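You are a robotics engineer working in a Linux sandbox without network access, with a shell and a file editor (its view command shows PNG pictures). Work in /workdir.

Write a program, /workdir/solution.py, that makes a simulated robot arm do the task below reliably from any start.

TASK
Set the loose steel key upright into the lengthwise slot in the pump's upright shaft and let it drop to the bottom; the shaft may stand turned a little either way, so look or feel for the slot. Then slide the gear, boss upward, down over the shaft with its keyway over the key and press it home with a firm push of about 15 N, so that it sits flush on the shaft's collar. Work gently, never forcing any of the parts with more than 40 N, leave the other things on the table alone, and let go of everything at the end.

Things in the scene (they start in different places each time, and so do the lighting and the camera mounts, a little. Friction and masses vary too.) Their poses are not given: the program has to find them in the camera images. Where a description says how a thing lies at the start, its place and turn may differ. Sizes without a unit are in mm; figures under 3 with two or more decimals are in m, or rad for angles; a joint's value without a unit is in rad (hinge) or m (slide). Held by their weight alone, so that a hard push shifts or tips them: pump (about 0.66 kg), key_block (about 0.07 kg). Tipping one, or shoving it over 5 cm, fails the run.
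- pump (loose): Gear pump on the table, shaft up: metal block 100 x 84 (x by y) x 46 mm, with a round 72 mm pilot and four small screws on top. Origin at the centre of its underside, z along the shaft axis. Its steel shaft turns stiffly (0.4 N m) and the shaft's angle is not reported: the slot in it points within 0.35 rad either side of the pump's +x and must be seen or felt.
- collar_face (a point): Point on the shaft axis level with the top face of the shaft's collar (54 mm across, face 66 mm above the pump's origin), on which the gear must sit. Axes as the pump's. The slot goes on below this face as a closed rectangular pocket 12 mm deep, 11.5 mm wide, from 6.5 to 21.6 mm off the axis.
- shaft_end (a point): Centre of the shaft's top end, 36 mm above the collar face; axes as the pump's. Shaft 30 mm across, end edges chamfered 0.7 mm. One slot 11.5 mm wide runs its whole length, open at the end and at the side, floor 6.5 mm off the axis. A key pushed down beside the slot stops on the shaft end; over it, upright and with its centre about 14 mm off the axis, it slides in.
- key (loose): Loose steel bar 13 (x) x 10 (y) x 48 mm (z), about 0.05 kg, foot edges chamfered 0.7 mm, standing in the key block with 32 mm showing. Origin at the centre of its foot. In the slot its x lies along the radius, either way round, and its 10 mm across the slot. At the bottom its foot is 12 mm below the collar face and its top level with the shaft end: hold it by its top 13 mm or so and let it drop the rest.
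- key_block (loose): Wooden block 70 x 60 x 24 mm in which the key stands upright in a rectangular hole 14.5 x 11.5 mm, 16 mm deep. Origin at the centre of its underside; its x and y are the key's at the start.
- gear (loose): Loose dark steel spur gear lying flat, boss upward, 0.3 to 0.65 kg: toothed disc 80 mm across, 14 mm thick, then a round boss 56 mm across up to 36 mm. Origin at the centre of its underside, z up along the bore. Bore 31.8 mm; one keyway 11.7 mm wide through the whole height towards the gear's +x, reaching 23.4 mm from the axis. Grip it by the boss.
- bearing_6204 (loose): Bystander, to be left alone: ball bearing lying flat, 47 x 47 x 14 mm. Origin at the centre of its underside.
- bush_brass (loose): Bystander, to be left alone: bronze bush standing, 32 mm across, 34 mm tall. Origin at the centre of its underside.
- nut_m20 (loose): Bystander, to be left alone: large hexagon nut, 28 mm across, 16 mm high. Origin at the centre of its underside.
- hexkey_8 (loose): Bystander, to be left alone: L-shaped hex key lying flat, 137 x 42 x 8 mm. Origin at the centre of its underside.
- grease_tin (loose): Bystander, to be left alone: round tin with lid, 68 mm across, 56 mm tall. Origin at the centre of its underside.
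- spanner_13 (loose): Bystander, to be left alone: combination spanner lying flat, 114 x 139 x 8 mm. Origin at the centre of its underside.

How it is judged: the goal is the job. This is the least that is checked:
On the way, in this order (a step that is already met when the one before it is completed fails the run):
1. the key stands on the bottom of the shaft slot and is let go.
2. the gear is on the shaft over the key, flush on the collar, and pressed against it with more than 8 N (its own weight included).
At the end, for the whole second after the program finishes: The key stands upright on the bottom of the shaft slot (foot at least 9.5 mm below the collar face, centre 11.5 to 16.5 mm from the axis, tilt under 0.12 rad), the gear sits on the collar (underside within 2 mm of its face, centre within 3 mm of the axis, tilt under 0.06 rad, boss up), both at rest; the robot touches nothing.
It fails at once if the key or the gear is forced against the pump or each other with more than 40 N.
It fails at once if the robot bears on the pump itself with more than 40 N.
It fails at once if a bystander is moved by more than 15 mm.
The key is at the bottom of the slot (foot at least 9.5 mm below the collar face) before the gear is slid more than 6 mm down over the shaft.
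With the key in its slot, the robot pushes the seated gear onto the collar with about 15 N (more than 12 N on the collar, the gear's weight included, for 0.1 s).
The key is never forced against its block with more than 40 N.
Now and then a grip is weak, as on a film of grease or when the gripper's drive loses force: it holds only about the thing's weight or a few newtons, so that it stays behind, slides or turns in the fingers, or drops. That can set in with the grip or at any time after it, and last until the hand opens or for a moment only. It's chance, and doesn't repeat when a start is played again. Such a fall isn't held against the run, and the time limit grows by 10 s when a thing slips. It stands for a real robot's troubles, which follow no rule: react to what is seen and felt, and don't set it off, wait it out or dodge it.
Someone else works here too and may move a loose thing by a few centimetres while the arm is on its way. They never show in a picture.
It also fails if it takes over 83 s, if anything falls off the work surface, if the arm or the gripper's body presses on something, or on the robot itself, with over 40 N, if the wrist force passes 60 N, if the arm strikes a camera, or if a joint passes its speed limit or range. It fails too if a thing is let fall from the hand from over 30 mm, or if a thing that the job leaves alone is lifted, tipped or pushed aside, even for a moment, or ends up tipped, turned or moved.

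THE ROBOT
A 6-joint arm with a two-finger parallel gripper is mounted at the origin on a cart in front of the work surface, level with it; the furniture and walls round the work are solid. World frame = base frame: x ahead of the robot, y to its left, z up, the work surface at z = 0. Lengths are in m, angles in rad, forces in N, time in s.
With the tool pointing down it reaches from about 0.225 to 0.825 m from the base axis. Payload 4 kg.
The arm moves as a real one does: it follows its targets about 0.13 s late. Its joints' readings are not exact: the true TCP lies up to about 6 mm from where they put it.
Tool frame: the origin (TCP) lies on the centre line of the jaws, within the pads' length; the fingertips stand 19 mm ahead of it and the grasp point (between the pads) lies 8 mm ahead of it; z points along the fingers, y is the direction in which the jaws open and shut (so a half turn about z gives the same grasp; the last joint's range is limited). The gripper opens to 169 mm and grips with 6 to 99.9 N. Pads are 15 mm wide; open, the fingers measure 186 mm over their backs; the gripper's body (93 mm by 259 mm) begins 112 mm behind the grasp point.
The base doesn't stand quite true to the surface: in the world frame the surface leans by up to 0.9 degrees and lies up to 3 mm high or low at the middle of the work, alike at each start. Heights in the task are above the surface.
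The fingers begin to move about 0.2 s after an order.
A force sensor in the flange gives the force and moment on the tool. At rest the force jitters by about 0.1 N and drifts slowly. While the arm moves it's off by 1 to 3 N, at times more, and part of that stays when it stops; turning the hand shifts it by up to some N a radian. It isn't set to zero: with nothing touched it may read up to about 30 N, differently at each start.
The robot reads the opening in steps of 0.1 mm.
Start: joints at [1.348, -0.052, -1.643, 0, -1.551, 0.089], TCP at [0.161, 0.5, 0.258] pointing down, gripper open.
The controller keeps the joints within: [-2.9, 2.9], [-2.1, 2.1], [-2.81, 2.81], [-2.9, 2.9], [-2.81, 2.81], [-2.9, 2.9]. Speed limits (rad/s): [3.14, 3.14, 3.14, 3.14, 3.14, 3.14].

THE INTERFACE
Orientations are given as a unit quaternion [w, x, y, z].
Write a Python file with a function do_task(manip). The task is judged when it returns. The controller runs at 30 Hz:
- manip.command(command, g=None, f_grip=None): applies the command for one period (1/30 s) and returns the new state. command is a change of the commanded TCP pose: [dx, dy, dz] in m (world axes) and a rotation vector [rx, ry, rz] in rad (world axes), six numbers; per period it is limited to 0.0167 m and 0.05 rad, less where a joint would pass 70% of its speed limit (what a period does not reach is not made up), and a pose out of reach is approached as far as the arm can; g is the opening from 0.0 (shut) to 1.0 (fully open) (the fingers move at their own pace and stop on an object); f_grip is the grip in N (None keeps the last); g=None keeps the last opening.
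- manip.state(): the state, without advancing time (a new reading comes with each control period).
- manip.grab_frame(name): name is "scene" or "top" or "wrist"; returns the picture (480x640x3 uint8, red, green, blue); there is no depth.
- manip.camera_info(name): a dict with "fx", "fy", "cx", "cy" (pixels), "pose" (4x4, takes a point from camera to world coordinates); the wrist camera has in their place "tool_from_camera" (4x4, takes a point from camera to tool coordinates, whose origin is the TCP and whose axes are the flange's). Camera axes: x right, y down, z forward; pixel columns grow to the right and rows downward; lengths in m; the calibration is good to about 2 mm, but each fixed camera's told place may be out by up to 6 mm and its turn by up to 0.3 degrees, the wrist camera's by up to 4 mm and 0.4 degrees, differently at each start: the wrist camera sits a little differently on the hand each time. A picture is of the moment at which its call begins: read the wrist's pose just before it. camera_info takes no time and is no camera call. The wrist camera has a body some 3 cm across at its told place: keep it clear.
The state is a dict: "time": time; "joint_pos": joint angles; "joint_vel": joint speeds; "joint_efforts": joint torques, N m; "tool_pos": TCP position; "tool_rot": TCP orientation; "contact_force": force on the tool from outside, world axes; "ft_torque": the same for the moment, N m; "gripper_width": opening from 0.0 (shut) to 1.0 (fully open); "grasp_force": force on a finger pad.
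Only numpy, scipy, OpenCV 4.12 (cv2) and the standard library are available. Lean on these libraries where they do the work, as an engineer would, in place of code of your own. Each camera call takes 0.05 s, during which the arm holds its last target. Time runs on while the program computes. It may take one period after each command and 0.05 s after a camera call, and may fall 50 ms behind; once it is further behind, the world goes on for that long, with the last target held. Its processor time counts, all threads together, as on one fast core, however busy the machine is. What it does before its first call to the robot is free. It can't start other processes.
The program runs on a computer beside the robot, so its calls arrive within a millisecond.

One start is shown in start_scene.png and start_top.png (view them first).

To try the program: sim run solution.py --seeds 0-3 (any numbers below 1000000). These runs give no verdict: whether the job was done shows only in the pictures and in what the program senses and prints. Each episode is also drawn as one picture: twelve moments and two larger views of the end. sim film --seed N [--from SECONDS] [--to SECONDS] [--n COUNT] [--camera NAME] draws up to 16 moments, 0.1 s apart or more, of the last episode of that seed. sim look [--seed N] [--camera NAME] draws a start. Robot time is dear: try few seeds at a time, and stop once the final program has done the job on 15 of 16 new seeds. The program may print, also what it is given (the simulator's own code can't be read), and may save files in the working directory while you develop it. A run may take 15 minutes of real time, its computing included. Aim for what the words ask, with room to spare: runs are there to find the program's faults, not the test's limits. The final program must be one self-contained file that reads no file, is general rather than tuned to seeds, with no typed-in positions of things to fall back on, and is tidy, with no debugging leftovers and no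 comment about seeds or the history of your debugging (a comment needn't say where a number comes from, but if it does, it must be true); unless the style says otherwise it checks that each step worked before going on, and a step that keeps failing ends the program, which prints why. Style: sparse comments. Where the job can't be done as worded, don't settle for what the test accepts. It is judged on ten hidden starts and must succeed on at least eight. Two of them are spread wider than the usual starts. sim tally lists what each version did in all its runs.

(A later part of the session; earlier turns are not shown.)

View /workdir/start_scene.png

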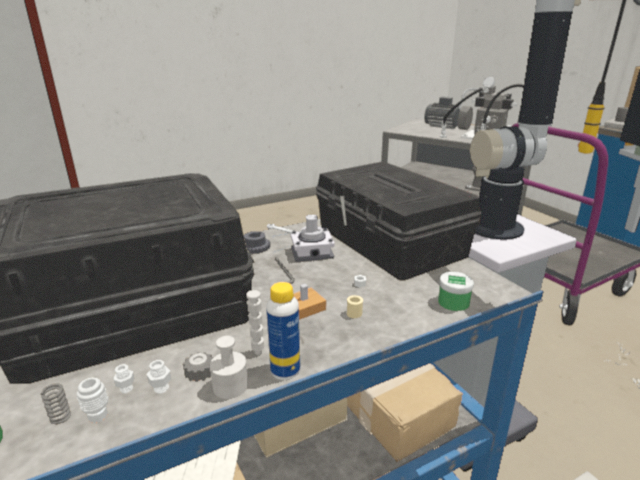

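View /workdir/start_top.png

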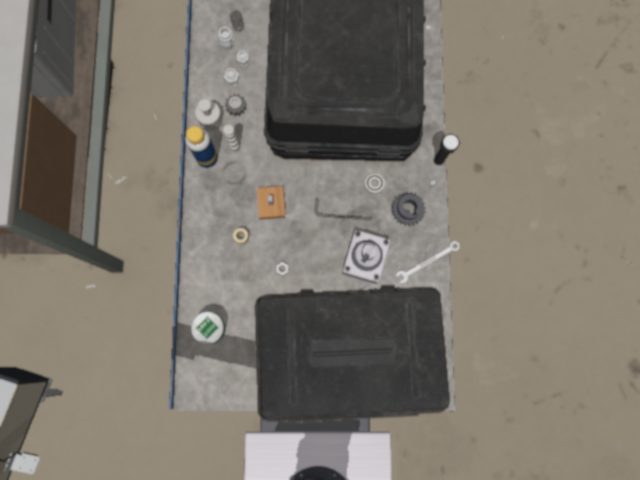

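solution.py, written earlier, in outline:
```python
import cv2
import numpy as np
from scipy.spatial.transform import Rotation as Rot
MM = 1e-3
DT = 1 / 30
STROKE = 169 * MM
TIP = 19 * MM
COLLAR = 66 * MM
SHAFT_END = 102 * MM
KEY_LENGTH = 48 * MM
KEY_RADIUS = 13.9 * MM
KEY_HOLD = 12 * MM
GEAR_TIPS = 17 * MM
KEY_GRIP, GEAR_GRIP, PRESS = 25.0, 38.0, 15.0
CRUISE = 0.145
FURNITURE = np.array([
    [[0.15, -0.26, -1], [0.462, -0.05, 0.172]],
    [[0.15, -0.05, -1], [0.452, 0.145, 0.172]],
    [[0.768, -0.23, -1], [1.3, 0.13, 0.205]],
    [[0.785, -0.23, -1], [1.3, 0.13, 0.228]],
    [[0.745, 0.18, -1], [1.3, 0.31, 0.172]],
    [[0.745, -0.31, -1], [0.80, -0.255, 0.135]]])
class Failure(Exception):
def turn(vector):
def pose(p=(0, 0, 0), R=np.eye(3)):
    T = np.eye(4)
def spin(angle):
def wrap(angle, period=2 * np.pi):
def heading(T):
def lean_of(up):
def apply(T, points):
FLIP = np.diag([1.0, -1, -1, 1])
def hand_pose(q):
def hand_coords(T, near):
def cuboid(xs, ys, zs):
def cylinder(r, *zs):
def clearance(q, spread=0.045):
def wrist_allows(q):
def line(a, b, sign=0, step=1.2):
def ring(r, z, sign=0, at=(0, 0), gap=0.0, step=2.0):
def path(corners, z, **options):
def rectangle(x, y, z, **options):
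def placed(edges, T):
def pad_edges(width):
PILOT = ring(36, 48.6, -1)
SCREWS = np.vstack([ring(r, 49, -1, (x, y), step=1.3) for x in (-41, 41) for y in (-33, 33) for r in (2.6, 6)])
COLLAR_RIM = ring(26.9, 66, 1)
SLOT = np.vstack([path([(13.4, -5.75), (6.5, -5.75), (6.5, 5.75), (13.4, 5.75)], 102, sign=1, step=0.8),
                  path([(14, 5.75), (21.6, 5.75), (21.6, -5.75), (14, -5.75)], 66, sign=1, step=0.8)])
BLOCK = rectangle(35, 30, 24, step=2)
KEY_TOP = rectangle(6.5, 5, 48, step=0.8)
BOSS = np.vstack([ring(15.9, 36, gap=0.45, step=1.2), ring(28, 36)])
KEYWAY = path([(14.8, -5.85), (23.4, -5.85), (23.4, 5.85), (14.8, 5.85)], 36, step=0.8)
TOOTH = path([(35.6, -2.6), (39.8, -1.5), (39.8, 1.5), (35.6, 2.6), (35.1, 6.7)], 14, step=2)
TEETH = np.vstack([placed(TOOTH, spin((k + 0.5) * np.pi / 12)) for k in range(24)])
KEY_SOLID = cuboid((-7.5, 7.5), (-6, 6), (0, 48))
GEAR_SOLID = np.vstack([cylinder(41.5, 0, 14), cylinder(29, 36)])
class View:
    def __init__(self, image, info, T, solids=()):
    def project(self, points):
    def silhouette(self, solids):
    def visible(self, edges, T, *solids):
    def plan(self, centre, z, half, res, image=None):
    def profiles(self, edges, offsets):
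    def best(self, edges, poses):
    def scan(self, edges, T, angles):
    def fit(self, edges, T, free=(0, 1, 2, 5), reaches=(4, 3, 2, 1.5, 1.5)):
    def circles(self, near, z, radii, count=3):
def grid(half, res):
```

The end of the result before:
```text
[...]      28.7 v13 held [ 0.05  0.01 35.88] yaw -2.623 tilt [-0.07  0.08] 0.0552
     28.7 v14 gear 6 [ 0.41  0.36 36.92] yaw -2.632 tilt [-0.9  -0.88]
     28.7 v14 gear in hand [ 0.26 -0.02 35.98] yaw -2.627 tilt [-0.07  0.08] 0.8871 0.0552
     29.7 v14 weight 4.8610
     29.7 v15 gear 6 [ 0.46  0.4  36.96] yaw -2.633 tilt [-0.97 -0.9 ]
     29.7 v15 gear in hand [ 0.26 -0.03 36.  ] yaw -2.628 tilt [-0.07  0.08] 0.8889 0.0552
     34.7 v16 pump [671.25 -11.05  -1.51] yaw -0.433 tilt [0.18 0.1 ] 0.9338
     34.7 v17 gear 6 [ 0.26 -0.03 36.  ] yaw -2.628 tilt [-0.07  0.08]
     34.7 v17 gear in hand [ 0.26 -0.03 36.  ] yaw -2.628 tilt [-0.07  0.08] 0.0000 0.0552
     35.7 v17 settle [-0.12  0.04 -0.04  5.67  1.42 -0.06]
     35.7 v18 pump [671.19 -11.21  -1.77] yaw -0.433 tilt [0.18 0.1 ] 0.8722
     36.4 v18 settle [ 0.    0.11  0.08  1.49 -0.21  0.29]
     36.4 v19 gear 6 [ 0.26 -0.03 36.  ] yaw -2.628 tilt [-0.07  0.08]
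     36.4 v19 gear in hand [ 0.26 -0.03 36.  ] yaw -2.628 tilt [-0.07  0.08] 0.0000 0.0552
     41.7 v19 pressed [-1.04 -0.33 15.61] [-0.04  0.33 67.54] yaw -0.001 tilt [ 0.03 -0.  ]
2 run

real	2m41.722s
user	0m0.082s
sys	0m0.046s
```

```bash
cd /workdir; grep drawn out.txt; cat > lg.py <<'E'
import sys,pickle,numpy as np
import solution as S
from solution import *
np.set_printoptions(precision=2,suppress=True,linewidth=200)
def f_(x):
    if isinstance(x,np.ndarray) and x.shape==(4,4): return f"{x[:3,3]/MM} yaw {heading(x):.3f} tilt {np.degrees(x[:2,2])}"
    return f"{x:.3f}" if isinstance(x,float) else str(x)
def pr(*a): print(*map(f_,a))
S.note=lambda *a:None
def load(s): return pickle.load(open(f'd/run{s}.pk','rb'))
def view(L,i): return View(*L['v'][i][:4])
def draw(v,Es,c,h=60,k=4):
    u0=v.project(np.array(c)).astype(int)-h
    im=cv2.warpAffine(v.image[...,::-1].copy(),np.array([[k,0,-u0[0]*k],[0,k,-u0[1]*k]],float),(2*h*k,2*h*k),flags=cv2.INTER_CUBIC)
    for E in Es:
        for p in (v.project(E[:,:3])-u0)*k: cv2.circle(im,(int(p[0]*16),int(p[1]*16)),12,(0,0,255),-1,cv2.LINE_AA,4)
    return im
def tile(I,n=4,f='m0.png'):
    I=list(I)+[I[0]*0]*(-len(I)%n);cv2.imwrite(f,np.vstack([np.hstack(I[i:i+n]) for i in range(0,len(I),n)]))
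if __name__=='__main__':
    L=load(sys.argv[1]);a,b=map(float,sys.argv[2:4]);k=int(sys.argv[4]) if len(sys.argv)>4 else 2
    for s,g,t,z in [x for x in L['s'] if a<=x[0]['time']<=b][::k]:
        print(f"{s['time']:.2f}",g[:3]/MM,'err',(s['tool_pos']-g[:3])/MM,'trim',t[:3]/MM,'F',(s['contact_force']-z).round(1),f"w {s['gripper_width']*169:.1f} g {s['grasp_force']:.1f}")
E
python3 lg.py 2 13.5 19.5 3; python3 lg.py 1 37.4 43.5 3
cat > t9.py <<'E'
from lg import *
I=[]
for s,vs in((1,(4,6,7,9,11,12)),(2,(4,5,6,8,10,11))):
    L=load(s)
    for i in vs:
        v=view(L,i);n=[x[2] for x in L['n'] if x[1]==i and x[2][0] in('key','key in hand','pump')][0];T=n[1]
        if n[0]=='key in hand':T=L['v'][i][4]@T
        if n[0]=='pump':I.append(draw(v,[],apply(T,[0,0,.1]),40,6))
        else:I.append(draw(v,[placed(KEY_TOP[::2],T),placed(line((6.5,-5,0),(6.5,5,0)),T)],apply(T,[0,0,.03]),30,8))
tile(I)
E
python3 t9.py
```

View /workdir/m0.png

View /workdir/pics/film_5_2.png

```text
seed 1 drawn, picture: /workdir/pics/film_6_1.png
seed 2 drawn, picture: /workdir/pics/film_6_2.png
13.52 [656.09  -9.51 159.15] err [0.37 0.58 0.32] trim [-1.91  1.17 -0.05] F [-0.4  2.1  0.1] w 9.8 g 25.0
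13.67 [656.16  -9.48 159.29] err [0.3  0.52 0.22] trim [-1.95  1.11 -0.08] F [ 0.3  0.6 -0. ] w 9.8 g 25.0
13.77 [656.16  -9.48 159.29] err [0.01 0.37 0.24] trim [-1.95  1.11 -0.08] F [ 0.3  0.1 -0.8] w 9.8 g 25.0
13.87 [656.16  -9.48 159.29] err [-0.06  0.39  0.21] trim [-1.95  1.11 -0.08] F [ 0.6 -0.2 -0.5] w 9.8 g 25.0
13.97 [656.16  -9.48 159.29] err [-0.07  0.42  0.16] trim [-1.93  0.98 -0.14] F [ 0.4 -0.  -0.2] w 9.8 g 25.0
14.07 [656.16  -9.48 159.29] err [-0.07  0.45  0.1 ] trim [-1.91  0.85 -0.18] F [ 0.5  0.2 -0.4] w 9.8 g 25.0
14.17 [656.16  -9.48 159.29] err [-0.07  0.46  0.08] trim [-1.88  0.71 -0.21] F [ 0.5  0.2 -0.4] w 9.8 g 25.0
14.27 [656.16  -9.48 159.29] err [-0.07  0.41  0.08] trim [-1.86  0.58 -0.24] F [ 0.3  0.4 -0.4] w 9.8 g 25.0
14.37 [656.16  -9.48 159.29] err [-0.08  0.21  0.08] trim [-1.84  0.48 -0.26] F [ 0.5  0.4 -0.5] w 9.8 g 25.0
14.47 [656.16  -9.48 159.29] err [-0.06 -0.17  0.11] trim [-1.82  0.45 -0.29] F [ 0.2  0.5 -0.2] w 9.8 g 25.0
14.57 [656.16  -9.48 159.29] err [-0.06 -0.39  0.12] trim [-1.8   0.53 -0.32] F [ 0.5  0.5 -0.2] w 9.8 g 25.0
14.67 [656.16  -9.48 159.29] err [-0.05 -0.46  0.13] trim [-1.78  0.66 -0.36] F [0.8 0.9 0.1] w 9.8 g 25.0
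14.77 [656.16  -9.48 159.29] err [-0.06 -0.46  0.12] trim [-1.77  0.8  -0.4 ] F [ 0.6  0.5 -0.2] w 9.8 g 25.0
14.87 [656.16  -9.48 159.29] err [ 0.1  -0.45  0.12] trim [-1.76  0.94 -0.44] F [ 0.5  0.4 -0.1] w 9.8 g 25.0
14.97 [656.16  -9.48 159.29] err [ 0.28 -0.44  0.13] trim [-1.81  1.07 -0.47] F [ 0.2  0.5 -0.1] w 9.8 g 25.0
15.07 [656.16  -9.48 159.29] err [ 0.36 -0.44  0.12] trim [-1.9   1.2  -0.51] F [0.1 0.8 0.1] w 9.8 g 25.0
15.17 [656.16  -9.48 159.29] err [ 0.38 -0.44  0.12] trim [-2.01  1.33 -0.55] F [ 0.1  0.8 -0.1] w 9.8 g 25.0
15.27 [656.16  -9.48 159.29] err [ 0.38 -0.43  0.12] trim [-2.13  1.46 -0.59] F [ 0.1  0.7 -0.1] w 9.8 g 25.0
15.37 [656.16  -9.48 159.29] err [ 0.38 -0.44  0.12] trim [-2.24  1.59 -0.62] F [0.1 0.8 0. ] w 9.8 g 25.0
15.52 [656.16  -9.48 159.29] err [ 0.25 -0.4  -0.02] trim [-2.24  1.59 -0.62] F [-0.1  0.7  0.3] w 9.8 g 25.0
15.62 [656.16  -9.48 159.03] err [ 0.05 -0.24  0.01] trim [-2.24  1.59 -0.62] F [-0.1  0.1 -0. ] w 9.8 g 25.0
15.72 [656.16  -9.48 158.23] err [-0.24 -0.08  0.47] trim [-2.24  1.62 -0.62] F [ 0.3 -0.4 -0.1] w 9.8 g 25.0
15.82 [656.16  -9.49 157.43] err [-0.55  0.06  0.69] trim [-2.18  1.63 -0.62] F [-0.2  0.3 -0.2] w 9.8 g 25.0
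15.92 [656.15  -9.49 156.63] err [-0.46  0.27  0.93] trim [-2.1   1.61 -0.62] F [-0.4  0.7  0.2] w 9.8 g 25.0
16.02 [656.15  -9.49 155.83] err [-0.28  0.39  1.14] trim [-2.04  1.56 -0.62] F [-0.  -0.7  0.9] w 9.8 g 25.0
16.12 [656.15  -9.49 155.03] err [-0.2   0.44  1.03] trim [-2.    1.5  -0.62] F [-0.4 -0.2  0.5] w 9.8 g 25.0
16.22 [656.15  -9.49 154.23] err [-0.16  0.47  0.85] trim [-1.97  1.44 -0.62] F [ 0.3 -0.8  0.4] w 9.8 g 25.0
16.32 [656.14  -9.49 153.43] err [-0.12  0.49  0.71] trim [-1.95  1.36 -0.62] F [ 0.4 -0.5  0.1] w 9.8 g 25.0
16.42 [656.14  -9.49 152.63] err [-0.2   0.46  0.67] trim [-1.93  1.29 -0.62] F [ 0.5 -1.   0.5] w 9.8 g 25.0
16.52 [656.14  -9.5  151.83] err [-0.79  0.45  0.58] trim [-1.86  1.22 -0.62] F [ 0.5 -1.1  0. ] w 9.8 g 25.0
16.62 [656.14  -9.5  151.29] err [-0.52  0.43  0.25] trim [-1.76  1.16 -0.62] F [-0.6 -0.8 -0.1] w 9.8 g 25.0
16.72 [656.14  -9.5  151.29] err [-0.29  0.3  -0.33] trim [-1.69  1.1  -0.62] F [-0.  -1.3 -0.1] w 9.8 g 25.0
16.82 [656.13  -9.5  149.31] err [-0.    0.22  1.34] trim [-1.66  1.06 -0.62] F [-0.6 -1.8  0.3] w 9.8 g 25.0
16.92 [656.12  -9.5  147.32] err [0.17 0.09 1.9 ] trim [-1.67  1.03 -0.62] F [ 0.1 -1.8  1. ] w 9.8 g 25.0
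17.02 [656.12  -9.51 145.33] err [0.16 0.09 1.95] trim [-1.7   1.02 -0.62] F [ 0.6 -0.9 -0.4] w 9.8 g 25.0
17.12 [656.11  -9.51 143.34] err [0.15 0.06 1.93] trim [-1.72  1.01 -0.62] F [ 0.1 -0.1 -0.1] w 9.8 g 25.0
17.22 [656.11  -9.51 141.36] err [0.13 0.07 1.93] trim [-1.74  1.   -0.62] F [-0.4 -0.5 -0.2] w 9.8 g 25.0
17.32 [656.1   -9.52 139.37] err [0.13 0.05 1.94] trim [-1.76  0.99 -0.62] F [-0.  -0.4  0.3] w 9.8 g 25.0
17.42 [656.09  -9.52 137.38] err [0.11 0.05 1.95] trim [-1.78  0.99 -0.62] F [-0.1 -0.7 -0.3] w 9.8 g 25.0
17.52 [656.09  -9.53 135.39] err [0.1  0.04 1.96] trim [-1.79  0.98 -0.62] F [ 0.3 -1.  -0.2] w 9.8 g 25.0
17.62 [656.08  -9.53 133.41] err [0.09 0.03 1.96] trim [-1.8   0.97 -0.62] F [ 0.4 -1.4  0.6] w 9.8 g 25.0
17.72 [656.07  -9.53 131.42] err [0.08 0.01 1.96] trim [-1.82  0.97 -0.62] F [-0.  -1.1 -0. ] w 9.8 g 25.0
17.82 [656.07  -9.54 129.43] err [ 0.07 -0.    1.95] trim [-1.83  0.97 -0.62] F [ 0.1 -0.8  0.1] w 9.8 g 25.0
17.92 [656.06  -9.54 127.44] err [ 0.07 -0.02  1.95] trim [-1.84  0.97 -0.62] F [-0.1 -1.2  0.1] w 9.8 g 25.0
18.02 [656.05  -9.54 125.45] err [ 0.06 -0.03  1.96] trim [-1.85  0.98 -0.62] F [-0.  -1.5  0.6] w 9.8 g 25.0
18.12 [656.05  -9.55 123.47] err [ 0.05 -0.04  1.95] trim [-1.85  0.98 -0.62] F [ 0.4 -0.2  0.3] w 9.8 g 25.0
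18.22 [656.04  -9.55 121.48] err [ 0.03 -0.04  1.95] trim [-1.86  0.99 -0.62] F [ 0.6 -0.4  0.7] w 9.8 g 25.0
18.32 [656.04  -9.55 120.82] err [-0.01 -0.04  0.67] trim [-1.86  1.   -0.62] F [ 0.6 -0.1  0.1] w 9.8 g 25.0
18.42 [656.04  -9.55 120.82] err [ 0.06 -0.05  0.32] trim [-1.87  1.   -0.62] F [-1.1 -0.5  3.5] w 9.8 g 26.8
18.52 [656.04  -9.55 120.82] err [ 0.08 -0.06  0.28] trim [-1.87  1.   -0.62] F [-1.3 -0.1  4.2] w 9.8 g 27.2
18.62 [656.04  -9.55 120.82] err [ 0.07 -0.33  0.24] trim [-1.87  1.   -0.62] F [-1.8 -2.4  4.8] w 12.6 g 2.1
18.72 [656.04  -9.55 120.82] err [ 0.25 -2.53  0.21] trim [-1.87  1.   -0.62] F [-2.2 -3.3  5.7] w 22.4 g 2.9
18.82 [656.04  -9.55 120.82] err [ 0.3  -2.54  0.21] trim [-1.87  1.   -0.62] F [-1.3 -1.6  6. ] w 23.8 g 2.8
18.92 [656.04  -9.55 120.82] err [ 0.31 -2.55  0.22] trim [-1.87  1.   -0.62] F [-1.3 -1.7  5.9] w 24.0 g 2.7
19.02 [656.04  -9.55 121.72] err [ 0.31 -2.55 -0.68] trim [-1.87  1.   -0.62] F [-1.3 -1.6  5.6] w 24.0 g 2.7
19.12 [656.07  -9.54 129.12] err [ 0.2  -2.57 -8.07] trim [-1.87  1.   -0.62] F [ 0.2 -1.8  5.5] w 24.0 g 2.6
19.22 [656.1   -9.52 138.24] err [ -0.51  -2.19 -14.97] trim [-1.87  1.   -0.62] F [ 0.1 -0.8 -1.4] w 24.0 g 0.0
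19.32 [656.1   -9.52 140.82] err [-1.92 -0.88 -9.43] trim [-1.87  1.   -0.62] F [-0.2 -0.7  0.4] w 24.0 g 0.0
19.42 [656.1   -9.52 143.67] err [-0.28 -0.05 -6.47] trim [-1.87  1.   -0.62] F [ 0.  -1.  -0.9] w 24.0 g 0.0
37.40 [614.67 -72.4  141.7 ] err [-0.38  0.   -0.76] trim [-2.24  1.22 -0.13] F [ 6.5  7.  -4.2] w 55.1 g 38.0
37.55 [614.67 -72.4  141.7 ] err [-0.38  0.   -0.76] trim [-2.24  1.22 -0.13] F [ 6.3  7.2 -4.1] w 55.1 g 38.0
37.65 [614.67 -72.39 141.44] err [-0.38 -0.   -0.49] trim [-2.24  1.22 -0.13] F [ 0.1 -0.1 -0.1] w 55.1 g 38.0
37.75 [614.66 -72.37 140.64] err [-0.37 -0.03  0.3 ] trim [-2.19  1.23 -0.13] F [-0.  -0.2 -0.2] w 55.1 g 38.0
37.85 [614.65 -72.35 139.85] err [-0.36 -0.05  1.09] trim [-2.13  1.23 -0.13] F [ 0.1 -0.   0.1] w 55.1 g 38.0
37.95 [614.64 -72.32 139.05] err [-0.67 -0.06  1.48] trim [-2.06  1.23 -0.13] F [-0.5  0.5  0.3] w 55.1 g 38.0
38.05 [614.63 -72.3  138.26] err [-0.43 -0.1   1.72] trim [-1.97  1.24 -0.13] F [0.2 0.5 0.1] w 55.1 g 38.0
38.15 [614.62 -72.28 137.47] err [-0.19 -0.14  2.  ] trim [-1.91  1.25 -0.13] F [0.1 0.7 0.2] w 55.1 g 38.0
38.25 [614.6  -72.25 136.67] err [-0.02 -0.18  2.21] trim [-1.89  1.26 -0.13] F [0.7 0.2 0.2] w 55.1 g 38.0
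38.35 [614.59 -72.23 135.88] err [ 0.01 -0.15  1.96] trim [-1.88  1.28 -0.13] F [ 0.7 -0.4  0.3] w 55.1 g 38.0
38.45 [614.58 -72.21 135.09] err [-0.01 -0.01  1.61] trim [-1.88  1.28 -0.13] F [0.  0.1 0. ] w 55.1 g 38.0
38.55 [614.57 -72.18 134.29] err [-0.02  0.1   1.33] trim [-1.88  1.27 -0.13] F [ 0.3  0.6 -0.3] w 55.1 g 38.0
38.65 [614.56 -72.16 133.5 ] err [-0.02  0.17  1.16] trim [-1.87  1.25 -0.13] F [0.5 0.7 0.3] w 55.1 g 38.0
38.75 [614.55 -72.14 132.71] err [-0.01  0.19  1.07] trim [-1.87  1.22 -0.13] F [0.2 0.4 0.6] w 55.1 g 38.0
38.85 [614.55 -72.14 132.71] err [-0.04  0.21  0.32] trim [-1.86  1.18 -0.13] F [0.4 0.  0.2] w 55.1 g 38.0
38.95 [614.53 -72.1  131.37] err [0.01 0.17 1.37] trim [-1.86  1.15 -0.13] F [-0.2  0.4  0.6] w 55.1 g 38.0
39.05 [614.51 -72.04 129.37] err [0.13 0.1  2.33] trim [-1.86  1.12 -0.13] F [-0.3  0.5 -0.1] w 55.1 g 38.0
39.15 [614.48 -71.98 127.37] err [0.05 0.04 2.44] trim [-1.87  1.1  -0.13] F [-0.4  0.6  0.7] w 55.1 g 38.0
39.25 [614.45 -71.92 125.38] err [-0.01 -0.02  2.42] trim [-1.87  1.09 -0.13] F [-0.3  0.7  0.3] w 55.1 g 38.0
39.35 [614.43 -71.87 123.38] err [-0.01 -0.09  2.41] trim [-1.87  1.08 -0.13] F [-0.5  0.5  0. ] w 55.1 g 38.0
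39.45 [614.4  -71.81 121.38] err [ 0.01 -0.05  2.43] trim [-1.86  1.08 -0.13] F [-1.3  0.8  0.1] w 55.1 g 38.0
39.55 [614.37 -71.75 119.38] err [ 0.02 -0.04  2.44] trim [-1.86  1.08 -0.13] F [-0.3  0.4  0.9] w 55.1 g 38.0
39.65 [614.34 -71.69 117.38] err [ 0.03 -0.05  2.45] trim [-1.86  1.08 -0.13] F [0.3 0.5 0.2] w 55.1 g 38.0
39.75 [614.32 -71.63 115.38] err [ 0.04 -0.06  2.46] trim [-1.86  1.07 -0.13] F [-0.2  0.5  0.2] w 55.1 g 38.0
39.85 [614.29 -71.58 113.38] err [ 0.03 -0.08  2.47] trim [-1.86  1.07 -0.13] F [-1.1  0.2 -0.1] w 55.1 g 38.0
39.95 [614.26 -71.52 111.38] err [-0.03 -0.11  2.46] trim [-1.85  1.07 -0.13] F [-0.4 -0.5  0.2] w 55.1 g 38.0
40.05 [614.24 -71.46 109.38] err [-0.   -0.12  2.46] trim [-1.84  1.08 -0.13] F [-0.3 -0.4  0.3] w 55.1 g 38.0
40.15 [614.21 -71.4  107.39] err [ 0.02 -0.13  2.47] trim [-1.84  1.09 -0.13] F [-0.5  0.8  0.4] w 55.1 g 38.0
40.25 [614.18 -71.34 105.39] err [ 0.03 -0.13  2.47] trim [-1.84  1.1  -0.13] F [-0.4  0.9  0.9] w 55.1 g 38.0
40.35 [614.17 -71.32 104.72] err [-0.   -0.09  1.18] trim [-1.84  1.1  -0.13] F [-0.7  0.1  0.2] w 55.1 g 38.0
40.45 [614.17 -71.32 104.55] err [-0.09 -0.06  0.39] trim [-1.83  1.11 -0.13] F [-0.9  0.6  0.2] w 55.1 g 38.0
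40.55 [614.16 -71.3  104.05] err [ 0.04 -0.06  0.64] trim [-1.82  1.12 -0.13] F [-0.4  0.4  0.5] w 55.1 g 38.0
40.65 [614.16 -71.29 103.55] err [ 0.03 -0.06  0.73] trim [-1.82  1.13 -0.13] F [-0.5  0.5  0.7] w 55.1 g 38.0
40.75 [614.15 -71.27 103.05] err [ 0.02 -0.05  0.73] trim [-1.83  1.13 -0.13] F [-0.5  0.4  0.3] w 55.1 g 38.0
40.85 [614.14 -71.26 102.55] err [ 0.02 -0.05  0.71] trim [-1.83  1.14 -0.13] F [-0.5  0.6  0.2] w 55.1 g 38.0
40.95 [614.14 -71.25 102.05] err [ 0.02 -0.05  0.7 ] trim [-1.83  1.14 -0.13] F [-0.3 -0.1  0.7] w 55.1 g 38.0
41.05 [614.13 -71.23 101.55] err [ 0.02 -0.05  0.69] trim [-1.83  1.14 -0.13] F [-0.1  0.7  0.5] w 55.1 g 38.0
41.15 [614.12 -71.22 101.05] err [-0.02 -0.04  0.85] trim [-1.83  1.15 -0.13] F [-0.1  0.3  2.1] w 55.1 g 38.0
41.25 [614.12 -71.2  100.56] err [-0.06 -0.03  1.27] trim [-1.82  1.15 -0.13] F [-0.   0.6  3.8] w 55.1 g 38.0
41.35 [614.12 -71.2  100.24] err [-0.11 -0.    1.51] trim [-1.82  1.15 -0.13] F [-0.   1.   6.1] w 55.1 g 38.0
41.45 [614.12 -71.2  100.04] err [0.   0.   1.64] trim [-1.82  1.15 -0.13] F [-1.4  0.5  9. ] w 55.1 g 38.0
41.55 [614.12 -71.2   99.89] err [ 0.03 -0.01  1.74] trim [-1.82  1.15 -0.13] F [-2.2  1.2 11. ] w 55.1 g 38.0
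41.65 [614.12 -71.2   99.76] err [ 0.03 -0.    1.86] trim [-1.82  1.15 -0.13] F [-2.6  1.2 11.3] w 55.1 g 38.0
41.75 [614.12 -71.2   99.63] err [ 0.03 -0.    1.97] trim [-1.82  1.15 -0.13] F [-2.6  1.2 12.1] w 55.1 g 38.0
41.85 [614.12 -71.2   99.52] err [ 0.04 -0.01  2.08] trim [-1.82  1.15 -0.13] F [-2.7  1.5 12.1] w 55.1 g 38.0
41.95 [614.12 -71.2   99.4 ] err [ 0.13 -0.03  2.18] trim [-1.82  1.15 -0.13] F [-2.6  1.1 12.1] w 55.1 g 38.0
42.05 [614.12 -71.2   99.29] err [ 0.13 -0.03  2.29] trim [-1.82  1.15 -0.13] F [-2.6  1.3 13. ] w 55.1 g 38.0
42.15 [614.12 -71.2   99.19] err [ 0.13 -0.03  2.38] trim [-1.82  1.15 -0.13] F [-2.8  1.4 13.7] w 55.1 g 38.0
42.25 [614.12 -71.2   99.1 ] err [ 0.13 -0.03  2.46] trim [-1.82  1.15 -0.13] F [-3.1  1.3 13.6] w 55.1 g 38.0
42.35 [614.12 -71.2   99.01] err [ 0.13 -0.03  2.55] trim [-1.82  1.15 -0.13] F [-3.1  1.3 14.3] w 55.1 g 38.0
42.45 [614.12 -71.2   98.92] err [ 0.16 -0.03  2.62] trim [-1.82  1.15 -0.13] F [-3.4  1.3 14.7] w 55.1 g 38.0
42.55 [614.12 -71.2   98.85] err [ 0.16 -0.03  2.69] trim [-1.82  1.15 -0.13] F [-3.   1.4 14.7] w 55.1 g 38.0
42.65 [614.12 -71.2   98.77] err [ 0.16 -0.03  2.76] trim [-1.82  1.15 -0.13] F [-3.5  1.2 15.1] w 55.1 g 38.0
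42.75 [614.12 -71.2   98.7 ] err [ 0.16 -0.03  2.83] trim [-1.82  1.15 -0.13] F [-3.5  1.3 15.3] w 55.1 g 38.0
42.85 [614.12 -71.2   98.63] err [ 0.16 -0.03  2.89] trim [-1.82  1.15 -0.13] F [-3.7  1.1 15.7] w 55.1 g 38.0
42.95 [614.12 -71.2   98.57] err [ 0.16 -0.03  2.95] trim [-1.82  1.15 -0.13] F [-3.7  1.6 15.8] w 55.1 g 38.0
43.05 [614.12 -71.2   98.57] err [ 0.16 -0.03  2.94] trim [-1.82  1.15 -0.13] F [-3.9  1.3 16. ] w 55.1 g 38.0
43.15 [614.12 -71.2   98.57] err [ 0.16 -0.03  2.95] trim [-1.82  1.15 -0.13] F [-3.9  1.5 16.1] w 55.1 g 38.0
43.25 [614.12 -71.2   98.57] err [ 1.46 -0.09  0.72] trim [-1.82  1.15 -0.13] F [-0.7  0.7  3.5] w 67.8 g 0.0
43.35 [614.12 -71.2   98.57] err [ 0.87 -0.07 -0.12] trim [-1.82  1.15 -0.13] F [-0.5  0.1  3.7] w 71.5 g 0.0
43.45 [614.12 -71.2   98.57] err [ 0.88 -0.07 -0.29] trim [-1.82  1.15 -0.13] F [-0.3  0.4  3.2] w 72.0 g 0.0
```

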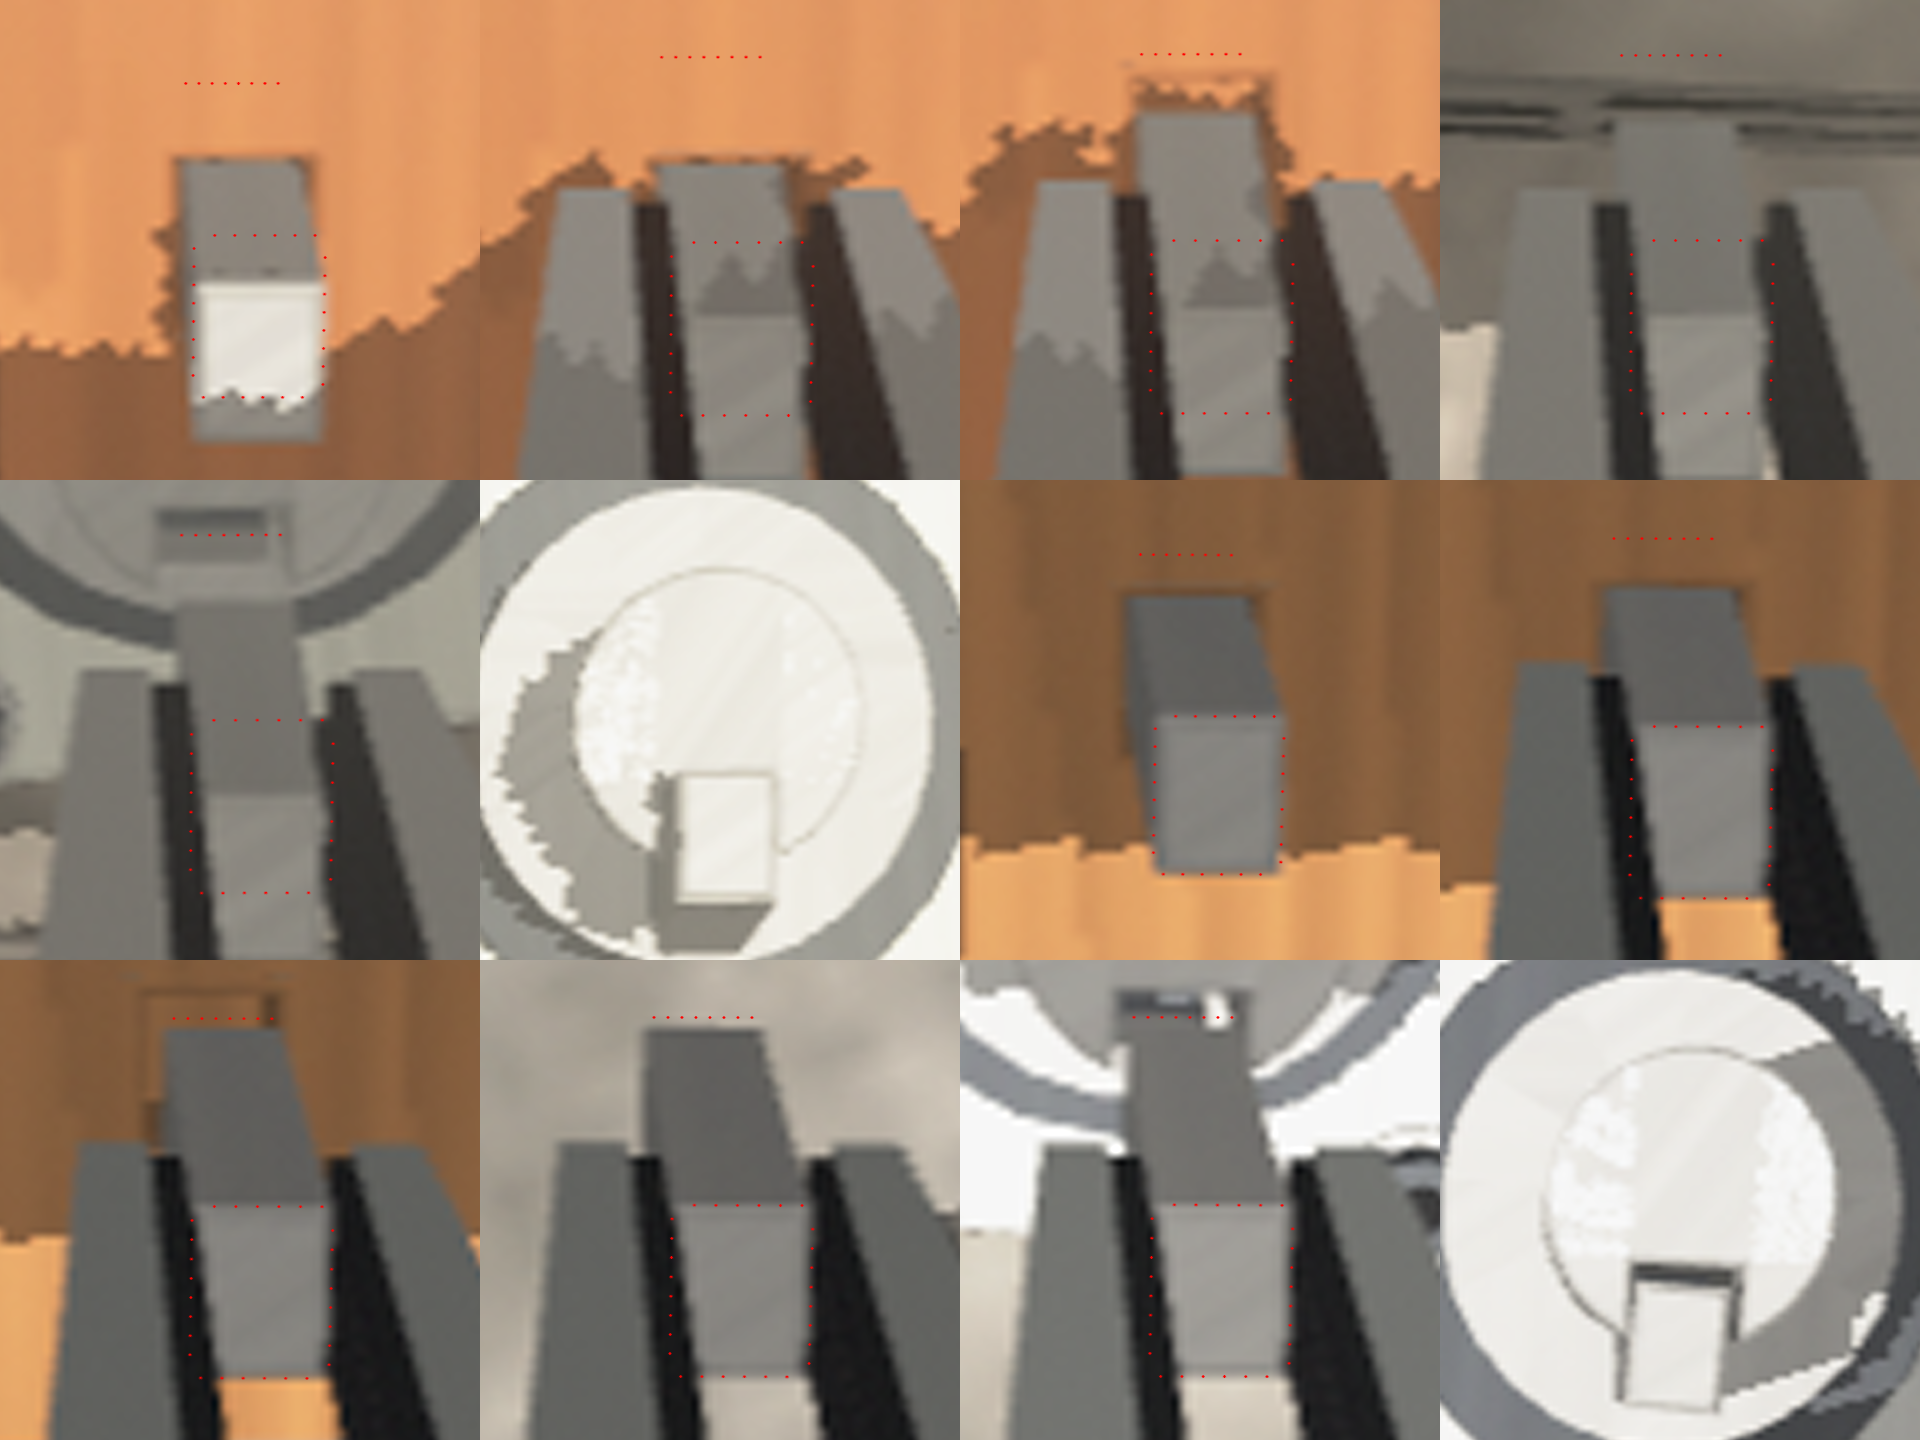

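```text
The path /workdir/pics/film_5_2.png does not exist. Please provide a valid path.
```

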